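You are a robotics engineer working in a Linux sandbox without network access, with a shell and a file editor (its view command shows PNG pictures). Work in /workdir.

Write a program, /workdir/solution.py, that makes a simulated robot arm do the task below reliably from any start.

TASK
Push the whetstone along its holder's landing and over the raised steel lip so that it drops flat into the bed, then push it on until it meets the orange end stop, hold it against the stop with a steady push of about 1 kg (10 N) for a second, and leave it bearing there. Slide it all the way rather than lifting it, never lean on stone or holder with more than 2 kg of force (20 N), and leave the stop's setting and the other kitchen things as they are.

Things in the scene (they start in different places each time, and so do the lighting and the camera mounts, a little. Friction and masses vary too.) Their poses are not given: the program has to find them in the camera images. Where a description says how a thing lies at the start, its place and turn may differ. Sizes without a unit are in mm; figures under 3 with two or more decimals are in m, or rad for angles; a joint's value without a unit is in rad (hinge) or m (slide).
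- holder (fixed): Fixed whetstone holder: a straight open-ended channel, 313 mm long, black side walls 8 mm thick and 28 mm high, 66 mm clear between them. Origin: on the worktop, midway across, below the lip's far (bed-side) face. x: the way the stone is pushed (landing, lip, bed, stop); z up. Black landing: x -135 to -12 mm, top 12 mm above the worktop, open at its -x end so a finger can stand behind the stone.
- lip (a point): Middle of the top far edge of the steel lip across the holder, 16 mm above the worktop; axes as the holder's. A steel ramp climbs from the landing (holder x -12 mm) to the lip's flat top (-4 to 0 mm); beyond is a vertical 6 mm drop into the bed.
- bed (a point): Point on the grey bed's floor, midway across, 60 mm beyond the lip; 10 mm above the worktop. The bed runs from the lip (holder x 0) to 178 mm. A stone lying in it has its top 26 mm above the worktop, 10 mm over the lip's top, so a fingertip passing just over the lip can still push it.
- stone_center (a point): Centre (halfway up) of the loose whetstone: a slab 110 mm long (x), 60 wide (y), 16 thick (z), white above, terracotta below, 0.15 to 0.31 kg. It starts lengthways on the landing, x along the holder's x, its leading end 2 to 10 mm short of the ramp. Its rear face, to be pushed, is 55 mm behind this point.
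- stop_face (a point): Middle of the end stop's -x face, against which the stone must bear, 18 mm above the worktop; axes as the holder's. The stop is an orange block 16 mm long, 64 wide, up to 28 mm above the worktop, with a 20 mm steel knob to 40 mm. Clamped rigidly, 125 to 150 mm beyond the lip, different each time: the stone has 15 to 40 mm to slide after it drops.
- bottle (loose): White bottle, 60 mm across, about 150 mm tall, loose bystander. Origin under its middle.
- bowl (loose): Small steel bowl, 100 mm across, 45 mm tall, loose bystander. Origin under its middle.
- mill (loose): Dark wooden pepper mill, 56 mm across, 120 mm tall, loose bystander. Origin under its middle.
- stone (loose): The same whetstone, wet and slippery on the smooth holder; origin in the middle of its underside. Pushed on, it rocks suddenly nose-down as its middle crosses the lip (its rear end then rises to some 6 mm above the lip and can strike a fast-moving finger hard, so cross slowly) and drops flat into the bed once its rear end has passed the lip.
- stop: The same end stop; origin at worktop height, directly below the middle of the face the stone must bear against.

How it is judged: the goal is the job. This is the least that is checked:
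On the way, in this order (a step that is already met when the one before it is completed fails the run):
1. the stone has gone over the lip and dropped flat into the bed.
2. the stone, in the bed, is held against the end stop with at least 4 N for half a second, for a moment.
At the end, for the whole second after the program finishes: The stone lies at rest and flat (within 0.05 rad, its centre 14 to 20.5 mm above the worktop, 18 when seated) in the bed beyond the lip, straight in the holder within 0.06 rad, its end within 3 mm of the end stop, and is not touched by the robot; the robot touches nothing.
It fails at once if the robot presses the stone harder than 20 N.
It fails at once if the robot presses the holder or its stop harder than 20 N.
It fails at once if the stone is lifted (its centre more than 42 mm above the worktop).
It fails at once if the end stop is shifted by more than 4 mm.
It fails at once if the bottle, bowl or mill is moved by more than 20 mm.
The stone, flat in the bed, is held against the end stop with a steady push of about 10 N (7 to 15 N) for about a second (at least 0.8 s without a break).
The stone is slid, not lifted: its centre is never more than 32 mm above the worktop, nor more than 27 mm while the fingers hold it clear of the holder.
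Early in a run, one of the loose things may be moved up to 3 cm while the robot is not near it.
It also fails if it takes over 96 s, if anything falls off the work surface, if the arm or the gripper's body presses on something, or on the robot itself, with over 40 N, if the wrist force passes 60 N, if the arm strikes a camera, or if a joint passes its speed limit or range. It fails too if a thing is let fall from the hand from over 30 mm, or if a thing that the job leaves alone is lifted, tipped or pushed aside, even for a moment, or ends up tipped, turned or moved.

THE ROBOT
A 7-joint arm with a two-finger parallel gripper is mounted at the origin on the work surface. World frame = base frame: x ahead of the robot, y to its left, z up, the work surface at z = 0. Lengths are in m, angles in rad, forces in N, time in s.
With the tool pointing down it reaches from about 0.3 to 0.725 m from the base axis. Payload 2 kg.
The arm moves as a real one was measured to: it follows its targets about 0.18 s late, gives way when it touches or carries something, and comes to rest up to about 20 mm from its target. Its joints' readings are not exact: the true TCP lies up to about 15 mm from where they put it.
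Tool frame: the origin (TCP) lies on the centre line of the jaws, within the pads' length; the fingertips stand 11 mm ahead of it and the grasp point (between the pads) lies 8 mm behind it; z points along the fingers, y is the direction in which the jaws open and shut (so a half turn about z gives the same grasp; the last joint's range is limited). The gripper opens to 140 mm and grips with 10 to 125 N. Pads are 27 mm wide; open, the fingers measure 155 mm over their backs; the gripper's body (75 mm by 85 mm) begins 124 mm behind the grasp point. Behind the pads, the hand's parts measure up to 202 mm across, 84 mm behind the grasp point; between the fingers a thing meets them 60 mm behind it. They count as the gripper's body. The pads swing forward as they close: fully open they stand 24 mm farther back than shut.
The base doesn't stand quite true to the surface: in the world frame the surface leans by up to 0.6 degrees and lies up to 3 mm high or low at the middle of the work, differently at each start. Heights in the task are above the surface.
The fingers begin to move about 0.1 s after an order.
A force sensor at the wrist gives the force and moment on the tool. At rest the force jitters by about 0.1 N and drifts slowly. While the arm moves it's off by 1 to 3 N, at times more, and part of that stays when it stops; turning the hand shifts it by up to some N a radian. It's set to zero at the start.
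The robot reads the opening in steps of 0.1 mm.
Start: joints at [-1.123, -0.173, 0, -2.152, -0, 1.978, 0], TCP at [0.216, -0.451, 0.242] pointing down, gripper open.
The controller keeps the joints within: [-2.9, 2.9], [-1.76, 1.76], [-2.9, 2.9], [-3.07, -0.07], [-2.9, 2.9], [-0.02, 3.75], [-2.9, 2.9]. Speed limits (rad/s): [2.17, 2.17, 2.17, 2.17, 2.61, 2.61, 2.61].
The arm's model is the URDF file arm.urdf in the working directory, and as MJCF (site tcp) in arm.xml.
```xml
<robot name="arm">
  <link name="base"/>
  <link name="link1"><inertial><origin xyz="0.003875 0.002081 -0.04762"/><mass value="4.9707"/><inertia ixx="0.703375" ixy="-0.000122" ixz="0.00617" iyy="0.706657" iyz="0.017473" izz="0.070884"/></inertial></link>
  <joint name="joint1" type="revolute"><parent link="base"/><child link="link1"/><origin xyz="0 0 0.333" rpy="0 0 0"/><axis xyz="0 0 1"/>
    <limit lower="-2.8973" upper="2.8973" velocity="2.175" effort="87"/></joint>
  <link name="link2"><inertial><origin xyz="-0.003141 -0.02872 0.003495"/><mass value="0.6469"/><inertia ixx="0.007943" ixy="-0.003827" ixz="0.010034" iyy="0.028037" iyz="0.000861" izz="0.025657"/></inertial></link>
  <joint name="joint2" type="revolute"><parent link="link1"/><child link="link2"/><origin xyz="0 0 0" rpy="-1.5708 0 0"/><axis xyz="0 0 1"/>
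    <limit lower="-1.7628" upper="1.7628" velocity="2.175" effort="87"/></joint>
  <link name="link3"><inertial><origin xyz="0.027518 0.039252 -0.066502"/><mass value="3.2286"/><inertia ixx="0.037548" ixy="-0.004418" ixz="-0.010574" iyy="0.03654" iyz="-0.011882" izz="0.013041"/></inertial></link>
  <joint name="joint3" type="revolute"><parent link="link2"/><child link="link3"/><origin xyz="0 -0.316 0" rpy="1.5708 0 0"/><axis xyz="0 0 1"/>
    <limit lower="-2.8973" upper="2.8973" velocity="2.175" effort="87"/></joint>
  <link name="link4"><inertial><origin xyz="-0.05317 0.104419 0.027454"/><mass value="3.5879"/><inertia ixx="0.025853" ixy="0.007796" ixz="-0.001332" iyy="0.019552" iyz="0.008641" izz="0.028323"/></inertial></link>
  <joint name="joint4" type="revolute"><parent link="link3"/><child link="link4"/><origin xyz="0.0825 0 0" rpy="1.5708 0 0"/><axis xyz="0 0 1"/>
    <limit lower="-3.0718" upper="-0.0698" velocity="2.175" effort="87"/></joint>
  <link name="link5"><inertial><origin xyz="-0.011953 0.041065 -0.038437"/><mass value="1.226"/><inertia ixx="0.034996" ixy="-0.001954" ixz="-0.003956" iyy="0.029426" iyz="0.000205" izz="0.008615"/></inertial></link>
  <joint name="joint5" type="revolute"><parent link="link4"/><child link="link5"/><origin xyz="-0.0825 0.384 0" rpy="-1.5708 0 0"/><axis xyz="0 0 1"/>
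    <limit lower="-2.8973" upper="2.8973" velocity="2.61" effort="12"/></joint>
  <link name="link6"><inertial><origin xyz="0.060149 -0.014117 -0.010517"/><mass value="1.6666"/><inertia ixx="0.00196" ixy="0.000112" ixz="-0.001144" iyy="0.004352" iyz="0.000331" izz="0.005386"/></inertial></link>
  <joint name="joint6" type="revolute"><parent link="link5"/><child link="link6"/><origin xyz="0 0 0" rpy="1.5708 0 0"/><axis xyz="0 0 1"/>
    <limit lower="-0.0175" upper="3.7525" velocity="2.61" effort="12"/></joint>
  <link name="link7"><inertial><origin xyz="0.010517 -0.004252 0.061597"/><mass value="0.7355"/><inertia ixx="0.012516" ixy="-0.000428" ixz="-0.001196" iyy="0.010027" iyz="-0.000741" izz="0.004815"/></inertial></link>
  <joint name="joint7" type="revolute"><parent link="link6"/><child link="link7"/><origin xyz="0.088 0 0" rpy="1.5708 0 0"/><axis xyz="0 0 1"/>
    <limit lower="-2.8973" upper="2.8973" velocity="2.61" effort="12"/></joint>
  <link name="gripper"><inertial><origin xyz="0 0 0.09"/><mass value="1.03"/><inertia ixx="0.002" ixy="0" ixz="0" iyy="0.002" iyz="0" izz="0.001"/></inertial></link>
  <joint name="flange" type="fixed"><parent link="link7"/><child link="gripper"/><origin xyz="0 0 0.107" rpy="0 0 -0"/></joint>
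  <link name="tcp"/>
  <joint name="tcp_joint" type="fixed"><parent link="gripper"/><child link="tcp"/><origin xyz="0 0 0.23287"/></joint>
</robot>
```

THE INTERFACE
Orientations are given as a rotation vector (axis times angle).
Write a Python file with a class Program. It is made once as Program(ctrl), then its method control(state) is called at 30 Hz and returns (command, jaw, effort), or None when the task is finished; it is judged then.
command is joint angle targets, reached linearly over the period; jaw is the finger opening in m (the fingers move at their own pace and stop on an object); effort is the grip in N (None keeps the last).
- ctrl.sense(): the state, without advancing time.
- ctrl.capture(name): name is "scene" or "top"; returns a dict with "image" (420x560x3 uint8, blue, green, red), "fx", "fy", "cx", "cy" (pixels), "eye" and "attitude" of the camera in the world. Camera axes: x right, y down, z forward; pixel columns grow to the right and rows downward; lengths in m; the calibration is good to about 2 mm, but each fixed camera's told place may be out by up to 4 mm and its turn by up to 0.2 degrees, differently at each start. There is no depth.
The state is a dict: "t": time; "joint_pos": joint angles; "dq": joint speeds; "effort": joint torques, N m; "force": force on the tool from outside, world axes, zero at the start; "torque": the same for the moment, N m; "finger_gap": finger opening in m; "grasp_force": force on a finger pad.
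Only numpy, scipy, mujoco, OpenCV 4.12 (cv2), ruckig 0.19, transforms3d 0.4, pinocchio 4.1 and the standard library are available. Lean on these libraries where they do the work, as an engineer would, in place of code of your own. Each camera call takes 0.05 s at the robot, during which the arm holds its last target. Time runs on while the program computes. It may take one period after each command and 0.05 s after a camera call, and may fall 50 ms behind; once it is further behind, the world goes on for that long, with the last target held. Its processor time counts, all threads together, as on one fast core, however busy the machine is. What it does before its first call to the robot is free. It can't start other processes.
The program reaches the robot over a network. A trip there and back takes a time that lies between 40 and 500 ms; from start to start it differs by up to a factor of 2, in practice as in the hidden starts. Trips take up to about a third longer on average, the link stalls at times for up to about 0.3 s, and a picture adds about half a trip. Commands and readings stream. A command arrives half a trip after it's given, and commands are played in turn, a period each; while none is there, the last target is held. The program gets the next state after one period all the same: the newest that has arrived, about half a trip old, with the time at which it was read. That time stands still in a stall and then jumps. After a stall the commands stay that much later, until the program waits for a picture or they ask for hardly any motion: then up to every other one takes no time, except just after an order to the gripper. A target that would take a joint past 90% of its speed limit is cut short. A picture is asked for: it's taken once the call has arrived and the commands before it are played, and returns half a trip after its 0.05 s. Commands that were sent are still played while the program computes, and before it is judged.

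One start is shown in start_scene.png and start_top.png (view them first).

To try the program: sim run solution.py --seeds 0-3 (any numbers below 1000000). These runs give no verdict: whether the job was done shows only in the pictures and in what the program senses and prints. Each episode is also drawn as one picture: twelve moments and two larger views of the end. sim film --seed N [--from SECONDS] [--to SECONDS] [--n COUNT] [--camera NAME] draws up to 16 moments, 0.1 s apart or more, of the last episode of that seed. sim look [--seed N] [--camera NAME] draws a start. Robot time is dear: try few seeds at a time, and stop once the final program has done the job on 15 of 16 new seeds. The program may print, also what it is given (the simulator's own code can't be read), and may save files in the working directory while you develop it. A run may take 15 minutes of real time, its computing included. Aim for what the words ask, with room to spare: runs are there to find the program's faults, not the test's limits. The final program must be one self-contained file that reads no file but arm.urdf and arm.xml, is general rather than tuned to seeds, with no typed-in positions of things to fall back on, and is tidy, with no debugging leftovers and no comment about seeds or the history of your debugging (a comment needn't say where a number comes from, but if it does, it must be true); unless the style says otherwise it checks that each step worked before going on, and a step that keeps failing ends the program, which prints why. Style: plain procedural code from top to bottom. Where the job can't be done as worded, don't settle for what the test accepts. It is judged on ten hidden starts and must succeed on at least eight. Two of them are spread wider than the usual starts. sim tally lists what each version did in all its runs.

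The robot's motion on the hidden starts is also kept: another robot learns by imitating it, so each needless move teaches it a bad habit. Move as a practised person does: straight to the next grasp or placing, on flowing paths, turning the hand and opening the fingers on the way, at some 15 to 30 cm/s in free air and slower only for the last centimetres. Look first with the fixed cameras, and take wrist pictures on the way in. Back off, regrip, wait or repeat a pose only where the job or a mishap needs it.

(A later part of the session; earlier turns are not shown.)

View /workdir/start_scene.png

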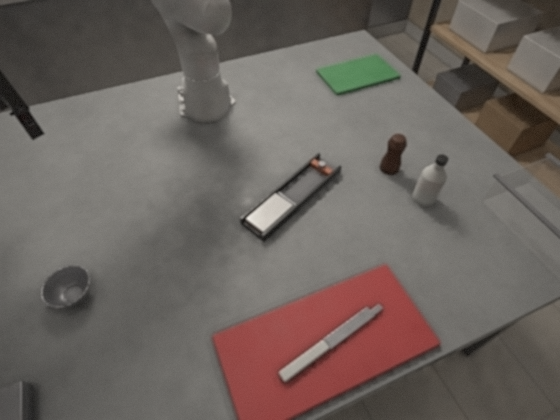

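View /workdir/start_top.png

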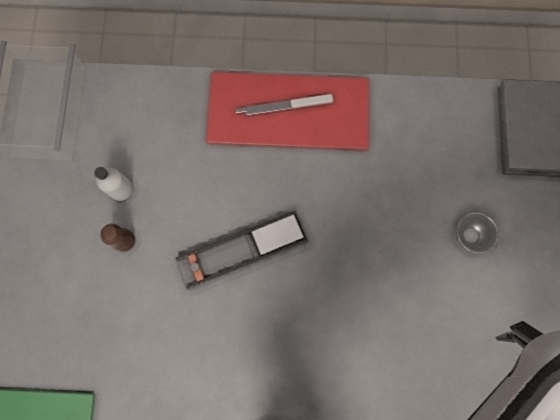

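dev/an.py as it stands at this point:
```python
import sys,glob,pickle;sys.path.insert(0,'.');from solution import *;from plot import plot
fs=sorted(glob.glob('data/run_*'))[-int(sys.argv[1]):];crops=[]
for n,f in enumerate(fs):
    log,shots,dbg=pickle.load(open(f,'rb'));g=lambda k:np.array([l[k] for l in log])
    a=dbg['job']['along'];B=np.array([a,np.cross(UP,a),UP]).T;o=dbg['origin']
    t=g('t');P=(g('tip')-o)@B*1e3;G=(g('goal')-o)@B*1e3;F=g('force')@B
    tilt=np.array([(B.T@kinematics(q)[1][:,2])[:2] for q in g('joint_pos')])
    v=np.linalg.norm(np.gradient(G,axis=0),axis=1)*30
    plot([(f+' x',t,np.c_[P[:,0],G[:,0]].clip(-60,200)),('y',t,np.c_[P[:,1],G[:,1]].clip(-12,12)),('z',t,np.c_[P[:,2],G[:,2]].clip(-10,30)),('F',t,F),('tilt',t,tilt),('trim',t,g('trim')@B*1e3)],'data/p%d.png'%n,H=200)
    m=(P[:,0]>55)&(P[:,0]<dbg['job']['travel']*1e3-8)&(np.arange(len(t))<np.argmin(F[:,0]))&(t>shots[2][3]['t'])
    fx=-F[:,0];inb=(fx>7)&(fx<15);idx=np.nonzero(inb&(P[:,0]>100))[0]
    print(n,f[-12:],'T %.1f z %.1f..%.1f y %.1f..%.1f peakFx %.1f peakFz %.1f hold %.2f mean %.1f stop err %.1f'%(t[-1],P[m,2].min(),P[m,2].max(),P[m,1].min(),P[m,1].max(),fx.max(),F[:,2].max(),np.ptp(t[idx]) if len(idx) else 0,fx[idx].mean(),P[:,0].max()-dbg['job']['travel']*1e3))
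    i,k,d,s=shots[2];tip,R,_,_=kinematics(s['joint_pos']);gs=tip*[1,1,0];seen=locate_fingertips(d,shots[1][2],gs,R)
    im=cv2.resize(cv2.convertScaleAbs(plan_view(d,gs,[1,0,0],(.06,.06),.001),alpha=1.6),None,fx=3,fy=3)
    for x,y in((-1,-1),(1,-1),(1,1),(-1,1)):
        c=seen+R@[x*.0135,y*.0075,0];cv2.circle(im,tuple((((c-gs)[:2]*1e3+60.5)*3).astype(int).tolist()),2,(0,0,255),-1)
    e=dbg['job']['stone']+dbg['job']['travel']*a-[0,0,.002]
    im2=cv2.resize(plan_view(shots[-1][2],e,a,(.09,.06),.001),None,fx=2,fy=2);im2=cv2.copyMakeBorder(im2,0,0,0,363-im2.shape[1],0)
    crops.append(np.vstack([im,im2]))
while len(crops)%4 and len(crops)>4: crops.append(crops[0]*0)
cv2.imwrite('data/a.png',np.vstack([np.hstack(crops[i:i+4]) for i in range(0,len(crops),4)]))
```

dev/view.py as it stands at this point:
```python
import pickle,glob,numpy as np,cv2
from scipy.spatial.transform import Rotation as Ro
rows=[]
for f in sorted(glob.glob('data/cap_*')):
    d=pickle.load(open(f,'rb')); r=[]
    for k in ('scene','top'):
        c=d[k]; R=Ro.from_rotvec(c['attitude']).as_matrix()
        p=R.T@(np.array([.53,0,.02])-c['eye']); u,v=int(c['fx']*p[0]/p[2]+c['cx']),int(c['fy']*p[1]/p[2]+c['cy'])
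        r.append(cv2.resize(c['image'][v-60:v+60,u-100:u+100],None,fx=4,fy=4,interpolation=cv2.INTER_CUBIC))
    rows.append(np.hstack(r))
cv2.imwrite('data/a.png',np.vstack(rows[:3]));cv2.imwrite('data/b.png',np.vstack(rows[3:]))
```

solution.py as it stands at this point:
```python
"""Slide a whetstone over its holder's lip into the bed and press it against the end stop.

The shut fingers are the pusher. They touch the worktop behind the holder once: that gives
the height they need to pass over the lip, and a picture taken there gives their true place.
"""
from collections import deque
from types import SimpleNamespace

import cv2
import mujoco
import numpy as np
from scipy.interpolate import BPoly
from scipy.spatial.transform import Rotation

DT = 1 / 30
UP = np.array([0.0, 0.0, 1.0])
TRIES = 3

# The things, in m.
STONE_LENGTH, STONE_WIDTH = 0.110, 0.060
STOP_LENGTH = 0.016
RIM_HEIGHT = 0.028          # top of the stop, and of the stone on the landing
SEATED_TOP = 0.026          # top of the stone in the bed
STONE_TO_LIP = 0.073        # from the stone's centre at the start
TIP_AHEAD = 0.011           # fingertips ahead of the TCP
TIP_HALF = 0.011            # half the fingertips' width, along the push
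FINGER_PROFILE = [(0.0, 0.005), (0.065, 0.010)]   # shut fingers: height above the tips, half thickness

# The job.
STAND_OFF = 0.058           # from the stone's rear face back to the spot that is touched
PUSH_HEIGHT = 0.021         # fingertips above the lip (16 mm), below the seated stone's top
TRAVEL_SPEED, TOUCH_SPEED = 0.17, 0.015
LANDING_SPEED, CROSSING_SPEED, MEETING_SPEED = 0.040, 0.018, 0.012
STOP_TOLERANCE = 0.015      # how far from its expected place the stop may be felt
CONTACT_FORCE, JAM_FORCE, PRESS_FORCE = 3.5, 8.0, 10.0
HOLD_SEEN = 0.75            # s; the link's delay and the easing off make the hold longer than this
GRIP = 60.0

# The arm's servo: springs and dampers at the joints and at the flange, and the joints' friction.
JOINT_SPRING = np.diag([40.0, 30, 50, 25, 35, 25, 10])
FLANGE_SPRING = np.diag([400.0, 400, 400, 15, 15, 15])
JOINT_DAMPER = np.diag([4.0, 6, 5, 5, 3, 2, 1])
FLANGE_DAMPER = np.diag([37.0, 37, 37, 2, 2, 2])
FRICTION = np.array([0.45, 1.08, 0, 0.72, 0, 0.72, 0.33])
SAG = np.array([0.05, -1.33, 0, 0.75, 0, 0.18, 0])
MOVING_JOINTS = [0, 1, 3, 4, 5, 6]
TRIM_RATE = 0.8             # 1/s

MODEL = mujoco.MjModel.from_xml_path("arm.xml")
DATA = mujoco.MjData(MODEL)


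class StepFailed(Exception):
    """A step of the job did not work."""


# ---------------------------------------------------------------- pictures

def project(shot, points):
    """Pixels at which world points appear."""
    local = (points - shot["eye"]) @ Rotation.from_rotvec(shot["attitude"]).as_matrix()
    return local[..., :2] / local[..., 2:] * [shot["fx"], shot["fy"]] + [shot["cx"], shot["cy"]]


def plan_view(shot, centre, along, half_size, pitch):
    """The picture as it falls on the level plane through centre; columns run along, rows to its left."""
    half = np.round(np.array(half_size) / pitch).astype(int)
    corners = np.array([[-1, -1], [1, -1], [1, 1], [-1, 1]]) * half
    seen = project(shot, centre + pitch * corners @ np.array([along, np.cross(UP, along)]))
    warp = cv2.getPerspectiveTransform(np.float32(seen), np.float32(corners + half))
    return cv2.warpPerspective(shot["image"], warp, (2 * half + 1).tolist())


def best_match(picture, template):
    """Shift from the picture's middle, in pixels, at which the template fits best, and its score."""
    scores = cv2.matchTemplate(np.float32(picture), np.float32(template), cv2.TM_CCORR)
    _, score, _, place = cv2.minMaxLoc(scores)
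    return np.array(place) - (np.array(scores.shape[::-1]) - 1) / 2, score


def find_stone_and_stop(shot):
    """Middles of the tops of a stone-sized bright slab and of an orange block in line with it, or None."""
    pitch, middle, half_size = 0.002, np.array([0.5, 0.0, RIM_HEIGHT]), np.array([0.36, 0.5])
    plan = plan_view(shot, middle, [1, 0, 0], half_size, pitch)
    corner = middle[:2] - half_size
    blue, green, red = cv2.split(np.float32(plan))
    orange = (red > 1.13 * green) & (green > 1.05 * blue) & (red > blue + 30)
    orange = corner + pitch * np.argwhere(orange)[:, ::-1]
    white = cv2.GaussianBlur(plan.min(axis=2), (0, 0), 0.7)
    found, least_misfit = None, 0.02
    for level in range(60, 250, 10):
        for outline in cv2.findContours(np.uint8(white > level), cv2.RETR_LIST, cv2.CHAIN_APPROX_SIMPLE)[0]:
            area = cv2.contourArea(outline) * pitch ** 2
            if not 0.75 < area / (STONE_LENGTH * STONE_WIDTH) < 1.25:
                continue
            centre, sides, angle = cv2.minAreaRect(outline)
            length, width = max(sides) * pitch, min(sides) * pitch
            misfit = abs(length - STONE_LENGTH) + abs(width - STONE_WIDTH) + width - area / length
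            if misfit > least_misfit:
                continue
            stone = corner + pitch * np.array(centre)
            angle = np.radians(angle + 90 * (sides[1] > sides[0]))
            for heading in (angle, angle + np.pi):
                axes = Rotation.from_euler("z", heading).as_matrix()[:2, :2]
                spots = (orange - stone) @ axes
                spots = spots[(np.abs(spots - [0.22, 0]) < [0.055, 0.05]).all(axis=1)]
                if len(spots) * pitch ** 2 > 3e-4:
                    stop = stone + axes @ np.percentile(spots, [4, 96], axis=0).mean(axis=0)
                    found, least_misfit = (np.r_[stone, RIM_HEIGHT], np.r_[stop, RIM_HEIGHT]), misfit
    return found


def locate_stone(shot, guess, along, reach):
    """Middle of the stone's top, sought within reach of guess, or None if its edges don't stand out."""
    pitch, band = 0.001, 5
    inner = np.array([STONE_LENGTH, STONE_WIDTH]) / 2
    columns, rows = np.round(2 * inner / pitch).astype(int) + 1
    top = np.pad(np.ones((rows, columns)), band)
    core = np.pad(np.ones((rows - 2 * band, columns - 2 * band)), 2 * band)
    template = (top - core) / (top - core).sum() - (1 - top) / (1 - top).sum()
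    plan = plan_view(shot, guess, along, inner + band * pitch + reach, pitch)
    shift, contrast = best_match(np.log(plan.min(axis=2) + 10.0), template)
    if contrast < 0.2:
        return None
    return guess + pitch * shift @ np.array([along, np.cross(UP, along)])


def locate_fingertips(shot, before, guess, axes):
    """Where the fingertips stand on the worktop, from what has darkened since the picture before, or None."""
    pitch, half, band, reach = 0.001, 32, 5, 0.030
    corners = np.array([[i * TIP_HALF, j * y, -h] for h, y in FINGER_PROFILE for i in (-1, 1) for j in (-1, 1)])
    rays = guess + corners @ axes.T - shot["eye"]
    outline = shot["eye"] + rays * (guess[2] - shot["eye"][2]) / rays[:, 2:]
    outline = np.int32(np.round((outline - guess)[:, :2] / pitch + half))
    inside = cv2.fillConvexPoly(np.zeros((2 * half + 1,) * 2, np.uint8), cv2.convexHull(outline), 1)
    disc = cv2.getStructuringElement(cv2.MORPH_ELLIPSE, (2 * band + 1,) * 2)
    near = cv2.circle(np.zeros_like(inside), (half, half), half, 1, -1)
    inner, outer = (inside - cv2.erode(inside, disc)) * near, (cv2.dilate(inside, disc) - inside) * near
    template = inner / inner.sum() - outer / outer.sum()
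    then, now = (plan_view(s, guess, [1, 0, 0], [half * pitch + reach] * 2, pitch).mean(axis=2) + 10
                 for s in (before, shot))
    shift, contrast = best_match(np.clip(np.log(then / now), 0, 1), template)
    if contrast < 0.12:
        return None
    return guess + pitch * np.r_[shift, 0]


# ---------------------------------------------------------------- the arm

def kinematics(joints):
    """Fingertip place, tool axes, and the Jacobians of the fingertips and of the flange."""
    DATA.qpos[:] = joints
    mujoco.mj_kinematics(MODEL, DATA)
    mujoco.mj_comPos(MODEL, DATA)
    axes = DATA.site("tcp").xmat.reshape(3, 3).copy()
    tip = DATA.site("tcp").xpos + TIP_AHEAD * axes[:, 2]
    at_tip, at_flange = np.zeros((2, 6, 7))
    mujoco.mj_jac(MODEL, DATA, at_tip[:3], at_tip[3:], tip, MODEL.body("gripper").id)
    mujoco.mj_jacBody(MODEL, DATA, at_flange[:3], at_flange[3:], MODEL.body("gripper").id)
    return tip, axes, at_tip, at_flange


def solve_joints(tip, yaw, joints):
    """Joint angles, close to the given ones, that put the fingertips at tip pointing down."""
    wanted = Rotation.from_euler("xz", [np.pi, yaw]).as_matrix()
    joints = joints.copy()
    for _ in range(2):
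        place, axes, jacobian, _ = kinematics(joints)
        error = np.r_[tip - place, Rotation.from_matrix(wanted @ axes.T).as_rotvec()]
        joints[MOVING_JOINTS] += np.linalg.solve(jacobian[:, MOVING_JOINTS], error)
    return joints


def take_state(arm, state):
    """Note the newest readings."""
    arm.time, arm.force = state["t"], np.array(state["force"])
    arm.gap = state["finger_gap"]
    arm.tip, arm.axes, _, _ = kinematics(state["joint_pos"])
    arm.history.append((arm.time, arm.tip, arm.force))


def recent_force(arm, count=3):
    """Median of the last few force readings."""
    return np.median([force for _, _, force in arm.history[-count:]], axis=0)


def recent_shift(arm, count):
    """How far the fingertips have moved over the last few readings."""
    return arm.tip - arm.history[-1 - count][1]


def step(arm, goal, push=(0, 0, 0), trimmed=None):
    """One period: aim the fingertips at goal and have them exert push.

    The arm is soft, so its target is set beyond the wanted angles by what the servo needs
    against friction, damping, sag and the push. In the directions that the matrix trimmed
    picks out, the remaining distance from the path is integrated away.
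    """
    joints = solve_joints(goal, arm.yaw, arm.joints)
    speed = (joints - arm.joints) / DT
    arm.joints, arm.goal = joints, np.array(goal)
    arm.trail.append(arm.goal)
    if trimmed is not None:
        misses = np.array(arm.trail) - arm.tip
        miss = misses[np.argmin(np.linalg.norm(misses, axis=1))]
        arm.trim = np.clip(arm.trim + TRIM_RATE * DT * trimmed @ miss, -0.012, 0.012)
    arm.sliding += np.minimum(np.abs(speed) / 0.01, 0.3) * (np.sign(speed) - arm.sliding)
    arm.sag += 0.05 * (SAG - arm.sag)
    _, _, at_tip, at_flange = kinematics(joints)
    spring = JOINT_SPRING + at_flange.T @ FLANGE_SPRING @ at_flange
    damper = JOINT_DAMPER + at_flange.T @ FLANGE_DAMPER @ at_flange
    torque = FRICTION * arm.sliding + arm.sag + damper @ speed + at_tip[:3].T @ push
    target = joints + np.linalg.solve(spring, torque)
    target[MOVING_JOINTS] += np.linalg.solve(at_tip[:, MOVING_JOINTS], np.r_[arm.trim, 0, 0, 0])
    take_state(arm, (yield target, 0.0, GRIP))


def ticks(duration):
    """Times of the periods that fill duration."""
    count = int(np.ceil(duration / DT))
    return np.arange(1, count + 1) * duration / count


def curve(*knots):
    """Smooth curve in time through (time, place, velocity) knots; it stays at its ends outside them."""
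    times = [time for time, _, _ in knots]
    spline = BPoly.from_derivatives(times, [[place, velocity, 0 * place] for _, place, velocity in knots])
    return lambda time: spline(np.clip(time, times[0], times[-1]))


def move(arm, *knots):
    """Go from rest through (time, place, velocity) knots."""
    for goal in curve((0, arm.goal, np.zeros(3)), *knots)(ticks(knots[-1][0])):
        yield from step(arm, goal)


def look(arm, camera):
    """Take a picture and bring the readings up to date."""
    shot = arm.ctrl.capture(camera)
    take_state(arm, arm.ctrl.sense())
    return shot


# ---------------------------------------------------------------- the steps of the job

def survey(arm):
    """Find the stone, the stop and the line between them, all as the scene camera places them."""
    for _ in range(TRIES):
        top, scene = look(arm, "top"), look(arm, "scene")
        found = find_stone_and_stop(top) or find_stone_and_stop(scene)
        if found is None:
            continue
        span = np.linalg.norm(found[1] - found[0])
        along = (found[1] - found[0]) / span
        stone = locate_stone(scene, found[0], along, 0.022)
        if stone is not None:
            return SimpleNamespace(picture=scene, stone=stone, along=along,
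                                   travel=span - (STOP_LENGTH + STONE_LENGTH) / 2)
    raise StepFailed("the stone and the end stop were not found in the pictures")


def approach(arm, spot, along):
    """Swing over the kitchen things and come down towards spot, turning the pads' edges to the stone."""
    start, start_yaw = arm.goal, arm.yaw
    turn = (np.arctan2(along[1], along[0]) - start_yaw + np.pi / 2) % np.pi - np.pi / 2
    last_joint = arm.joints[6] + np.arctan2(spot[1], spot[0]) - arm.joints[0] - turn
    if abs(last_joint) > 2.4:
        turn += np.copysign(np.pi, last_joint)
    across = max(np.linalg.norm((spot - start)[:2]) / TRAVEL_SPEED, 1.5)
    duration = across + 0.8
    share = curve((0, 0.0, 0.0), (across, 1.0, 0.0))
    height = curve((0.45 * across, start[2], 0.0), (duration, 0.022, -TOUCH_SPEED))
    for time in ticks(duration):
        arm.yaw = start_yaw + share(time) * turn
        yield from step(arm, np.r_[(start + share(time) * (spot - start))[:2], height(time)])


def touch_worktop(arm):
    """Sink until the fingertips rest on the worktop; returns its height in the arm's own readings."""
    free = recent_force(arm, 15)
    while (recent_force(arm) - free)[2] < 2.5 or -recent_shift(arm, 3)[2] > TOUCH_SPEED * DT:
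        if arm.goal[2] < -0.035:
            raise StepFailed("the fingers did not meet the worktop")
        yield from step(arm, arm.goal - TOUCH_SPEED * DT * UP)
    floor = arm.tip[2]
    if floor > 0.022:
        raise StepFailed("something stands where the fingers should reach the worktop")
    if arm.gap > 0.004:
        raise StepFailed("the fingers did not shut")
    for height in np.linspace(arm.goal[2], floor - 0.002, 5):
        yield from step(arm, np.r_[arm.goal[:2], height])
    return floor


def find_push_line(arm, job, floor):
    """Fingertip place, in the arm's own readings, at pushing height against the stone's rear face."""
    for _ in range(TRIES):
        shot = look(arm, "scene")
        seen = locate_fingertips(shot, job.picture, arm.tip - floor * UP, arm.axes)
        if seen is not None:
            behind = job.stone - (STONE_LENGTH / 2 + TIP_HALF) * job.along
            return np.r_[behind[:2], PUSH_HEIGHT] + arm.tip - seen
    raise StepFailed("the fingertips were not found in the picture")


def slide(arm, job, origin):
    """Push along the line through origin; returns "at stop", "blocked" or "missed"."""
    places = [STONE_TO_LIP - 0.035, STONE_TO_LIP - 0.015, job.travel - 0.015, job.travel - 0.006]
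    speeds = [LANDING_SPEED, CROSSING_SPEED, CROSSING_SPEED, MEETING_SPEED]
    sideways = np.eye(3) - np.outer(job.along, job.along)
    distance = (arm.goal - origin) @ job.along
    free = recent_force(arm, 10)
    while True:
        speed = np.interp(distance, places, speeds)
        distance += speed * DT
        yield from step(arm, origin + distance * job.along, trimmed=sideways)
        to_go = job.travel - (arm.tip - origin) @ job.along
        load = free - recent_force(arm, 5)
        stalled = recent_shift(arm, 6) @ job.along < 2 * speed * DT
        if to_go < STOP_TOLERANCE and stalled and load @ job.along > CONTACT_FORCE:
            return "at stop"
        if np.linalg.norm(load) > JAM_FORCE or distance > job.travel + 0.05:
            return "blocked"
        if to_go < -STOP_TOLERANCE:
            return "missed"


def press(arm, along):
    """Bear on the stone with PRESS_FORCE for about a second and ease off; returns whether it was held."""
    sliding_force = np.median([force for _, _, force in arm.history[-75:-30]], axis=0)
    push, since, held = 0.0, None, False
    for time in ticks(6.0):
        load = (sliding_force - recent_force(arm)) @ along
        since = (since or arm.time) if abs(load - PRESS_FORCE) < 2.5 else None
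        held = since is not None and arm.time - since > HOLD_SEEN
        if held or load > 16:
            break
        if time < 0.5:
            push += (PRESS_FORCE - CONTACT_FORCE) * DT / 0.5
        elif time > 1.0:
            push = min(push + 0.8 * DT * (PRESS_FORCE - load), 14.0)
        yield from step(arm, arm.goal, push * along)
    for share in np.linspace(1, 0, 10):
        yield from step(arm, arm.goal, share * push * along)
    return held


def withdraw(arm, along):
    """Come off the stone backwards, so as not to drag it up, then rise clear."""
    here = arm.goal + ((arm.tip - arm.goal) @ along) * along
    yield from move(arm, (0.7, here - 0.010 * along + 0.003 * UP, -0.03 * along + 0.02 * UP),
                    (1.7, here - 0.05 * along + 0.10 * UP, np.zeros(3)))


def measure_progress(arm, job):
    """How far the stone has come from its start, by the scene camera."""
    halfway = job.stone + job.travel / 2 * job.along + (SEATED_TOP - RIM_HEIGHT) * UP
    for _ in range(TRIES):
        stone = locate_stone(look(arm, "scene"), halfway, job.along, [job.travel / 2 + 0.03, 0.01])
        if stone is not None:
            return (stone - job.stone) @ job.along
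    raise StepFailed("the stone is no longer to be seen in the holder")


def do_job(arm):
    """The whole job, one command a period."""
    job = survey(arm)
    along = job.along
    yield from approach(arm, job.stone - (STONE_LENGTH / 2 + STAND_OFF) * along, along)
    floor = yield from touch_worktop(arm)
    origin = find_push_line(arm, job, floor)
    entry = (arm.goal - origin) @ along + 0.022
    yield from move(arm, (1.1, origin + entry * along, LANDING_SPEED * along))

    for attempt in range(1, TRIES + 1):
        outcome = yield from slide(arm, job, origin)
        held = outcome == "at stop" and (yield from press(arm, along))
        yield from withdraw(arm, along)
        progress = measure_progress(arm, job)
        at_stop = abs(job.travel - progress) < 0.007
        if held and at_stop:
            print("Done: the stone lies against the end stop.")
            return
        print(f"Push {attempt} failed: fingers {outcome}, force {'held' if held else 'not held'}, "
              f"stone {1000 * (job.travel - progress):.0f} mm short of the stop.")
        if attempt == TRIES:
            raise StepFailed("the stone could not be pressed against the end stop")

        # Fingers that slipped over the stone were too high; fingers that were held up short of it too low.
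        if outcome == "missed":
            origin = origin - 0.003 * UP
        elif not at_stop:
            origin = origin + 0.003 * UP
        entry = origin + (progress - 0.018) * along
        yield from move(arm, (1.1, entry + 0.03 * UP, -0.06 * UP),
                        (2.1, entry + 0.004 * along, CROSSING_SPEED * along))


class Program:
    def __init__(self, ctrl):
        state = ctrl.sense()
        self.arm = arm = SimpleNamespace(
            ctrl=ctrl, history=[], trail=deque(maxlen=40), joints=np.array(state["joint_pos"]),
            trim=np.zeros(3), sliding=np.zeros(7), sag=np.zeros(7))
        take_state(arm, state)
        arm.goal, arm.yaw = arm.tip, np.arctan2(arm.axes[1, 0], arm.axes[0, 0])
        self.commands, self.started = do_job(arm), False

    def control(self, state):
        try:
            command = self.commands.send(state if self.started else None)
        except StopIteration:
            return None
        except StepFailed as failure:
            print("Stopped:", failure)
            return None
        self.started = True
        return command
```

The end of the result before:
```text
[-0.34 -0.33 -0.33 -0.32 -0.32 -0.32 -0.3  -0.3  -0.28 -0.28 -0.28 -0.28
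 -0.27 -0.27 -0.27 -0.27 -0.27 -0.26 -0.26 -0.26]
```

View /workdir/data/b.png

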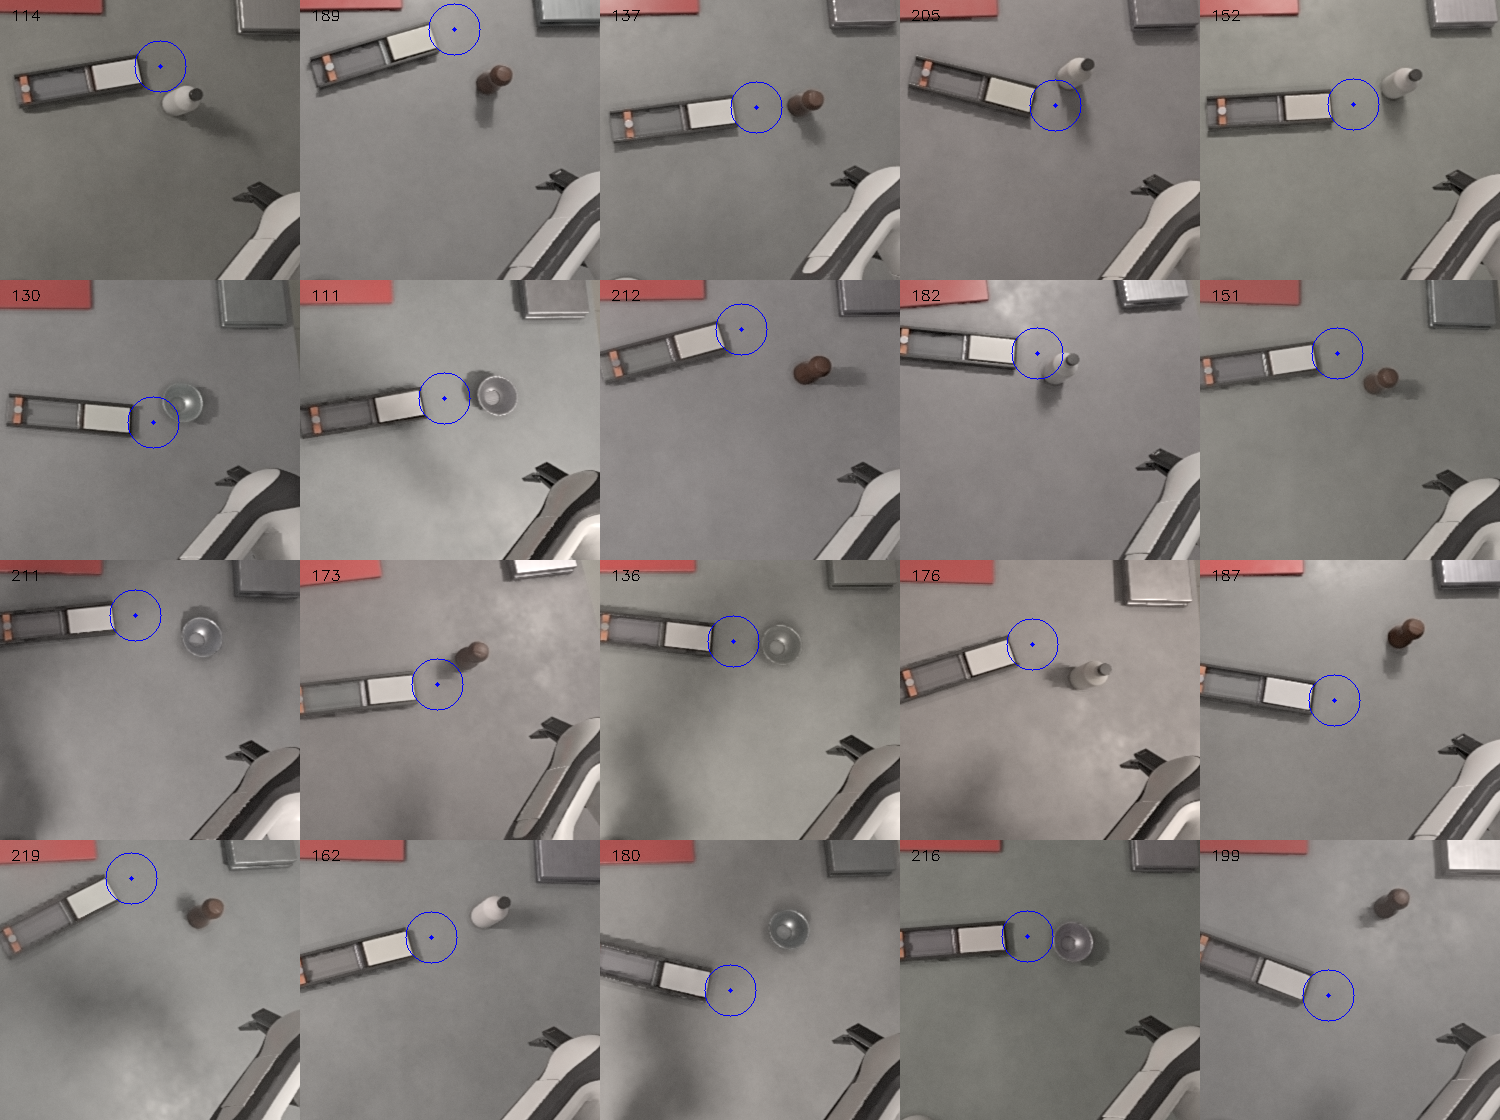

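```bash
cd /workdir; python - <<'E'
s=open('solution.py').read()
def rep(a,b):
    global s
    assert s.count(a)==1,a
    s=s.replace(a,b)
rep("STAND_OFF = 0.058           # from the stone's rear face back to the spot that is touched\n",
"STAND_OFF = 0.040           # from the stone's rear face back to the spot that is touched\n"
"LEAST_GAP = 0.014           # fingers any nearer to the stone may be standing on the landing\n")
rep("PUSH_HEIGHT = 0.021 ","PUSH_HEIGHT = 0.0205")
rep("[(0.0, 0.005), (0.065, 0.010)]","[(0.0, 0.0075), (0.065, 0.012)]")
rep("0.17, 0.015","0.16, 0.015")
rep("0.001, 32, 5, 0.030","0.001, 32, 5, 0.026")
rep('''    if floor > 0.022:
        raise StepFailed("something stands where the fingers should reach the worktop")
''','')
rep('''"""Sink until the fingertips rest on the worktop; returns its height in the arm's own readings."""''','''"""Sink until the fingertips come to rest; returns that height in the arm's own readings."""''')
rep('''def slide(arm''','''def take_bearings(arm, job):
    """Touch the worktop behind the holder, farther back if something is in the way; returns the push line's origin."""
    for attempt in range(TRIES):
        if attempt:
            here = arm.goal
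            yield from move(arm, (0.7, here - 0.006 * job.along + 0.015 * UP, -0.03 * job.along),
                            (1.4, here - 0.018 * job.along + 0.008 * UP, -TOUCH_SPEED * UP))
        floor = yield from touch_worktop(arm)
        if floor < 0.022:
            origin = find_push_line(arm, job, floor)
            if (origin - arm.tip) @ job.along > LEAST_GAP:
                return origin
    raise StepFailed("the fingers found no free worktop behind the holder")


def slide(arm''')
rep('''    floor = yield from touch_worktop(arm)
    origin = find_push_line(arm, job, floor)
    entry = (arm.goal - origin) @ along + 0.022
    yield from move(arm, (1.1, origin + entry * along, LANDING_SPEED * along))
''','''    origin = yield from take_bearings(arm, job)
    entry = origin + ((arm.goal - origin) @ along + 0.016) * along
    yield from move(arm, (1.0, entry, LANDING_SPEED * along))
''')
open('solution.py','w').write(s)
E
cat solution.py dev/tail.py > dev/logged.py; for s in 182 205 114 127; do sim run dev/logged.py --seeds $s & done; wait
(cat solution.py dev/tail.py; echo 'STAND_OFF=.020') > dev/near.py;  sim run dev/near.py --seeds 1;  python dev/an.py 5
python - <<'E'
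import glob,pickle,cv2,numpy as np
r=[]
for f in sorted(glob.glob('data/run_*'))[-5:-1]:
    log,sh,d=pickle.load(open(f,'rb'));a,b,c=sh[1][2]['image'],sh[2][2]['image'],sh[-1][2]['image']
    r.append(np.hstack([b,cv2.absdiff(a,b)*2,cv2.absdiff(b,c)*2])[40:380])
cv2.imwrite('data/b.png',np.vstack(r))
E
```

View /workdir/data/b.png

View /workdir/data/a.png

```text
seed 205: ran (20.38 s)
  peaks (forces smoothed over 0.04 s; joint_speed as a share of its limit): {'wrist_N': 10.85, 'joint_speed': 0.46}
  printed:
    origin offset mm [ 9.7 -5.6  5.2] stone [ 0.516 -0.224  0.028] along [0.27 0.96 0.  ] travel 0.1532
    Done: the stone lies against the end stop.
    /workdir/data/run_1799218387964.pkl
seed 127: ran (20.47 s)
  peaks (forces smoothed over 0.04 s; joint_speed as a share of its limit): {'wrist_N': 10.96, 'joint_speed': 0.24}
  printed:
    origin offset mm [ 7.1 -6.7  4.9] stone [ 0.593 -0.176  0.028] along [-0.36  0.93  0.  ] travel 0.1517
    Done: the stone lies against the end stop.
    /workdir/data/run_1799218389590.pkl
seed 205 drawn, picture: /workdir/pics/film_25_205.png
1 run
seed 114: ran (24.24 s)
  peaks (forces smoothed over 0.04 s; joint_speed as a share of its limit): {'wrist_N': 10.95, 'joint_speed': 0.27}
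  printed:
    origin offset mm [-14.5 -20.5   7.3] stone [ 0.566 -0.235  0.028] along [-0.18  0.98  0.  ] travel 0.1642
    origin offset mm [ 5.5 -8.5  7.5] stone [ 0.566 -0.235  0.028] along [-0.18  0.98  0.  ] travel 0.1642
    Done: the stone lies against the end stop.
    /workdir/data/run_1799218393324.pkl
seed 127 drawn, picture: /workdir/pics/film_24_127.png
1 run
seed 114 drawn, picture: /workdir/pics/film_22_114.png
1 run
seed 182: ran (24.82 s)
  peaks (forces smoothed over 0.04 s; joint_speed as a share of its limit): {'wrist_N': 11.09, 'joint_speed': 0.37}
  printed:
    origin offset mm [  7.4 -12.5   7.9] stone [ 0.592 -0.194  0.028] along [0.17 0.98 0.  ] travel 0.1571
    origin offset mm [  8.4 -10.5   8.1] stone [ 0.592 -0.194  0.028] along [0.17 0.98 0.  ] travel 0.1571
    Done: the stone lies against the end stop.
    /workdir/data/run_1799218396228.pkl
seed 182 drawn, picture: /workdir/pics/film_23_182.png
1 run
seed 1: ran (24.66 s)
  peaks (forces smoothed over 0.04 s; joint_speed as a share of its limit): {'wrist_N': 11.13, 'joint_speed': 0.27}
  printed:
    origin offset mm [ 3.  -5.7  5.3] stone [ 0.575 -0.06   0.028] along [-0.39  0.92  0.  ] travel 0.1574
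    Done: the stone lies against the end stop.
    /workdir/data/run_1799218433471.pkl
seed 1 drawn, picture: /workdir/pics/film_26_1.png
1 run
0 18387964.pkl T 18.5 z 19.0..20.7 y 0.0..0.8 peakFx 11.3 peakFz 4.8 hold 1.51 mean 10.4 stop err -2.0
1 18389590.pkl T 18.7 z 19.2..21.4 y -0.3..0.7 peakFx 11.3 peakFz 7.9 hold 1.39 mean 10.4 stop err -0.4
2 18393324.pkl T 22.3 z 19.7..22.0 y -0.4..0.4 peakFx 11.3 peakFz 5.7 hold 1.43 mean 10.4 stop err -1.2
3 18396228.pkl T 22.9 z 19.3..22.2 y -0.5..0.5 peakFx 11.5 peakFz 8.2 hold 1.49 mean 10.6 stop err 0.0
4 18433471.pkl T 22.7 z 18.3..21.0 y -0.4..1.2 peakFx 11.4 peakFz 11.4 hold 1.49 mean 10.4 stop err 2.6
```

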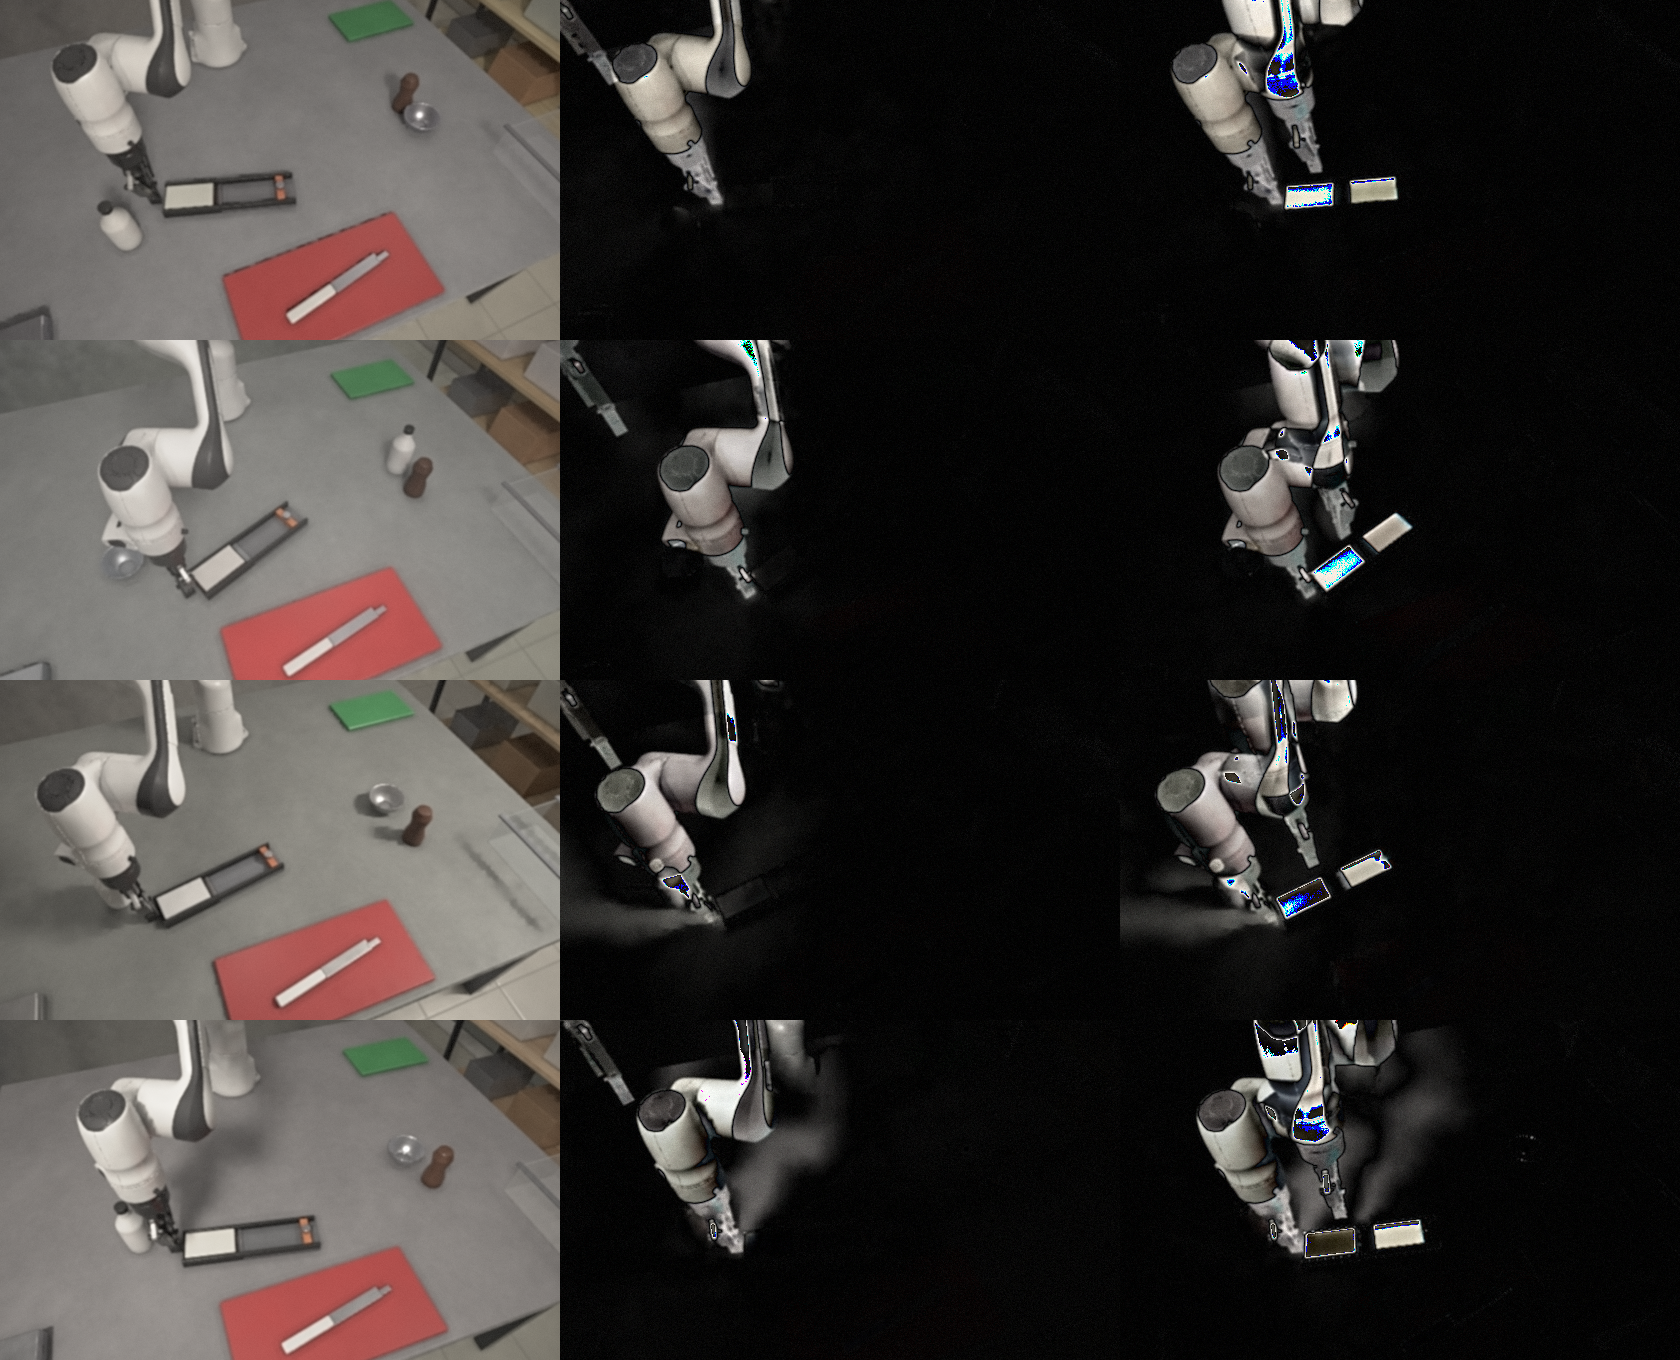

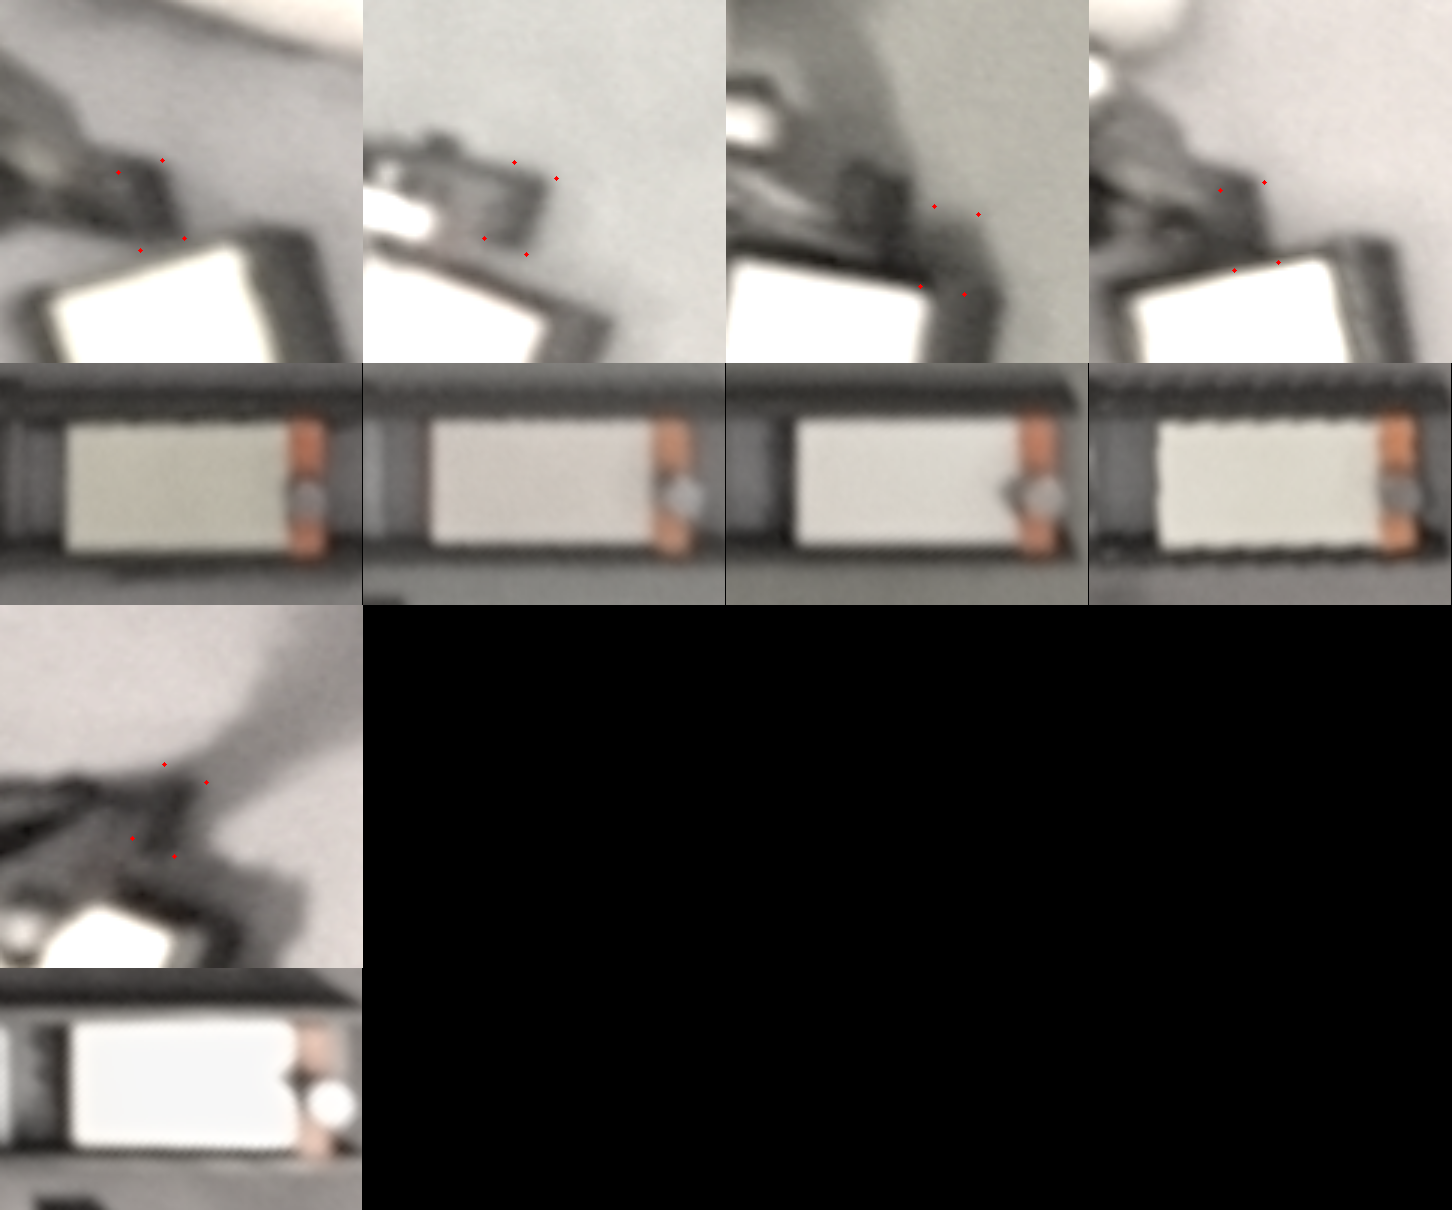

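```bash
cd /workdir; cat > dev/v6.py <<'E'
import sys,glob,pickle;sys.path.insert(0,'.');from solution import *
np.set_printoptions(precision=2,suppress=True,linewidth=220)
C=[]
for f in sorted(glob.glob('data/run_*')):
    log,sh,dbg=pickle.load(open(f,'rb'));ts=[s for s in sh[2:] if kinematics(s[3]['joint_pos'])[0][2]<.02]
    g=lambda s:kinematics(s[3]['joint_pos'])[:2]
    tip,ax=g(ts[-1]);G=tip-dbg.get('floor',tip[2])*UP;truth=locate_fingertips(ts[-1][2],sh[1][2],G,ax)-G
    for s in ts:
        tip,ax=g(s);C.append((s[2],sh[1][2],tip*[1,1,0],ax,truth[:2]*1e3))
def scores(shot,before,guess,axes,half,band,wabs,prior):
    pitch,reach=.001,.026
    corners = np.array([[i * TIP_HALF, j * y, -h] for h, y in FINGER_PROFILE for i in (-1, 1) for j in (-1, 1)])
    rays = guess + corners @ axes.T - shot["eye"]
    outline = shot["eye"] + rays * (guess[2] - shot["eye"][2]) / rays[:, 2:]
    outline = np.int32(np.round((outline - guess)[:, :2] / pitch + half))
    inside = cv2.fillConvexPoly(np.zeros((2 * half + 1,) * 2, np.uint8), cv2.convexHull(outline), 1)
    disc = cv2.getStructuringElement(cv2.MORPH_ELLIPSE, (2 * band + 1,) * 2)
    near = cv2.circle(np.zeros_like(inside), (half, half), half, 1, -1)
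    inner, outer = (inside - cv2.erode(inside, disc)) * near, (cv2.dilate(inside, disc) - inside) * near
    template = inner / inner.sum() - outer / outer.sum()
    then, now = (plan_view(s, guess, [1, 0, 0], [half * pitch + reach] * 2, pitch).mean(axis=2) + 10 for s in (before, shot))
    m=lambda im:cv2.matchTemplate(np.float32(im),np.float32(template),cv2.TM_CCORR)
    med=np.median(then)
    S=m((1-wabs)*np.clip(np.log(then/now),0,1)+wabs*np.clip(np.log(med/now),0,1))
    y,x=np.mgrid[-26:27,-26:27];return S*np.exp(-(x*x+y*y)/2/prior**2),x,y
print(len(C))
for half in (22,32):
 for band in (3,5):
  for wabs in (0,.5,1):
   for prior in (1e3,25):
    r=[];e=[];pk=[]
    for c in C:
        S,x,y=scores(*c[:4],half,band,wabs,prior);d=np.hypot(x-c[4][0],y-c[4][1]);r.append(S[d>9].max()/S[d<=5].max());e.append(d.flat[S.argmax()]);pk.append(S.max())
    print(half,band,wabs,prior,np.sort(r)[-4:],np.sort(e)[-3:],round(min(pk),2))
E
python dev/v6.py
```

```text
20
22 3 0 1000.0 [0.77 0.79 0.8  0.87] [3.16 4.12 5.  ] 0.17
22 3 0 25 [0.79 0.79 0.82 0.82] [3.16 3.16 4.  ] 0.14
22 3 0.5 1000.0 [0.79 0.8  0.8  1.15] [ 4.12  5.   15.81] 0.17
22 3 0.5 25 [0.81 0.82 0.82 0.82] [3.16 3.16 4.  ] 0.14
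22 3 1 1000.0 [0.81 0.85 0.95 1.9 ] [ 4.12  4.12 17.2 ] 0.17
22 3 1 25 [0.81 0.81 0.9  1.36] [ 4.    4.12 12.04] 0.14
22 5 0 1000.0 [0.8  0.81 0.88 0.93] [2. 3. 3.] 0.26
22 5 0 25 [0.78 0.86 0.87 0.87] [2.24 2.24 3.  ] 0.22
22 5 0.5 1000.0 [0.81 0.81 0.87 1.13] [ 3.16  3.16 16.4 ] 0.27
22 5 0.5 25 [0.8  0.86 0.86 0.86] [2.   3.   3.16] 0.22
22 5 1 1000.0 [0.82 0.82 0.87 1.7 ] [ 3.16  4.12 17.2 ] 0.27
22 5 1 25 [0.85 0.86 0.86 1.18] [ 3.    4.47 12.17] 0.22
32 3 0 1000.0 [0.81 0.81 0.82 0.92] [2.24 3.16 4.12] 0.14
32 3 0 25 [0.81 0.85 0.9  1.01] [ 1.41  2.   10.  ] 0.13
32 3 0.5 1000.0 [0.81 0.81 0.92 1.34] [ 3.16  4.12 17.2 ] 0.17
32 3 0.5 25 [0.84 0.89 0.93 0.97] [1.41 2.   2.83] 0.12
32 3 1 1000.0 [0.81 0.81 1.   2.36] [ 4.12  5.   16.64] 0.16
32 3 1 25 [0.84 0.88 1.01 1.65] [ 2.    8.54 12.  ] 0.15
32 5 0 1000.0 [0.82 0.85 0.85 1.02] [ 2.24  3.   23.32] 0.21
32 5 0 25 [0.84 0.89 0.93 0.97] [1.41 2.   2.24] 0.19
32 5 0.5 1000.0 [0.85 0.85 0.89 1.3 ] [ 3.    3.61 17.2 ] 0.24
32 5 0.5 25 [0.89 0.9  0.91 0.92] [2.   2.24 2.83] 0.17
32 5 1 1000.0 [0.84 0.85 0.95 2.22] [ 3.16  5.   16.64] 0.23
32 5 1 25 [0.88 0.91 0.96 1.51] [ 2.    4.24 12.04] 0.21
```

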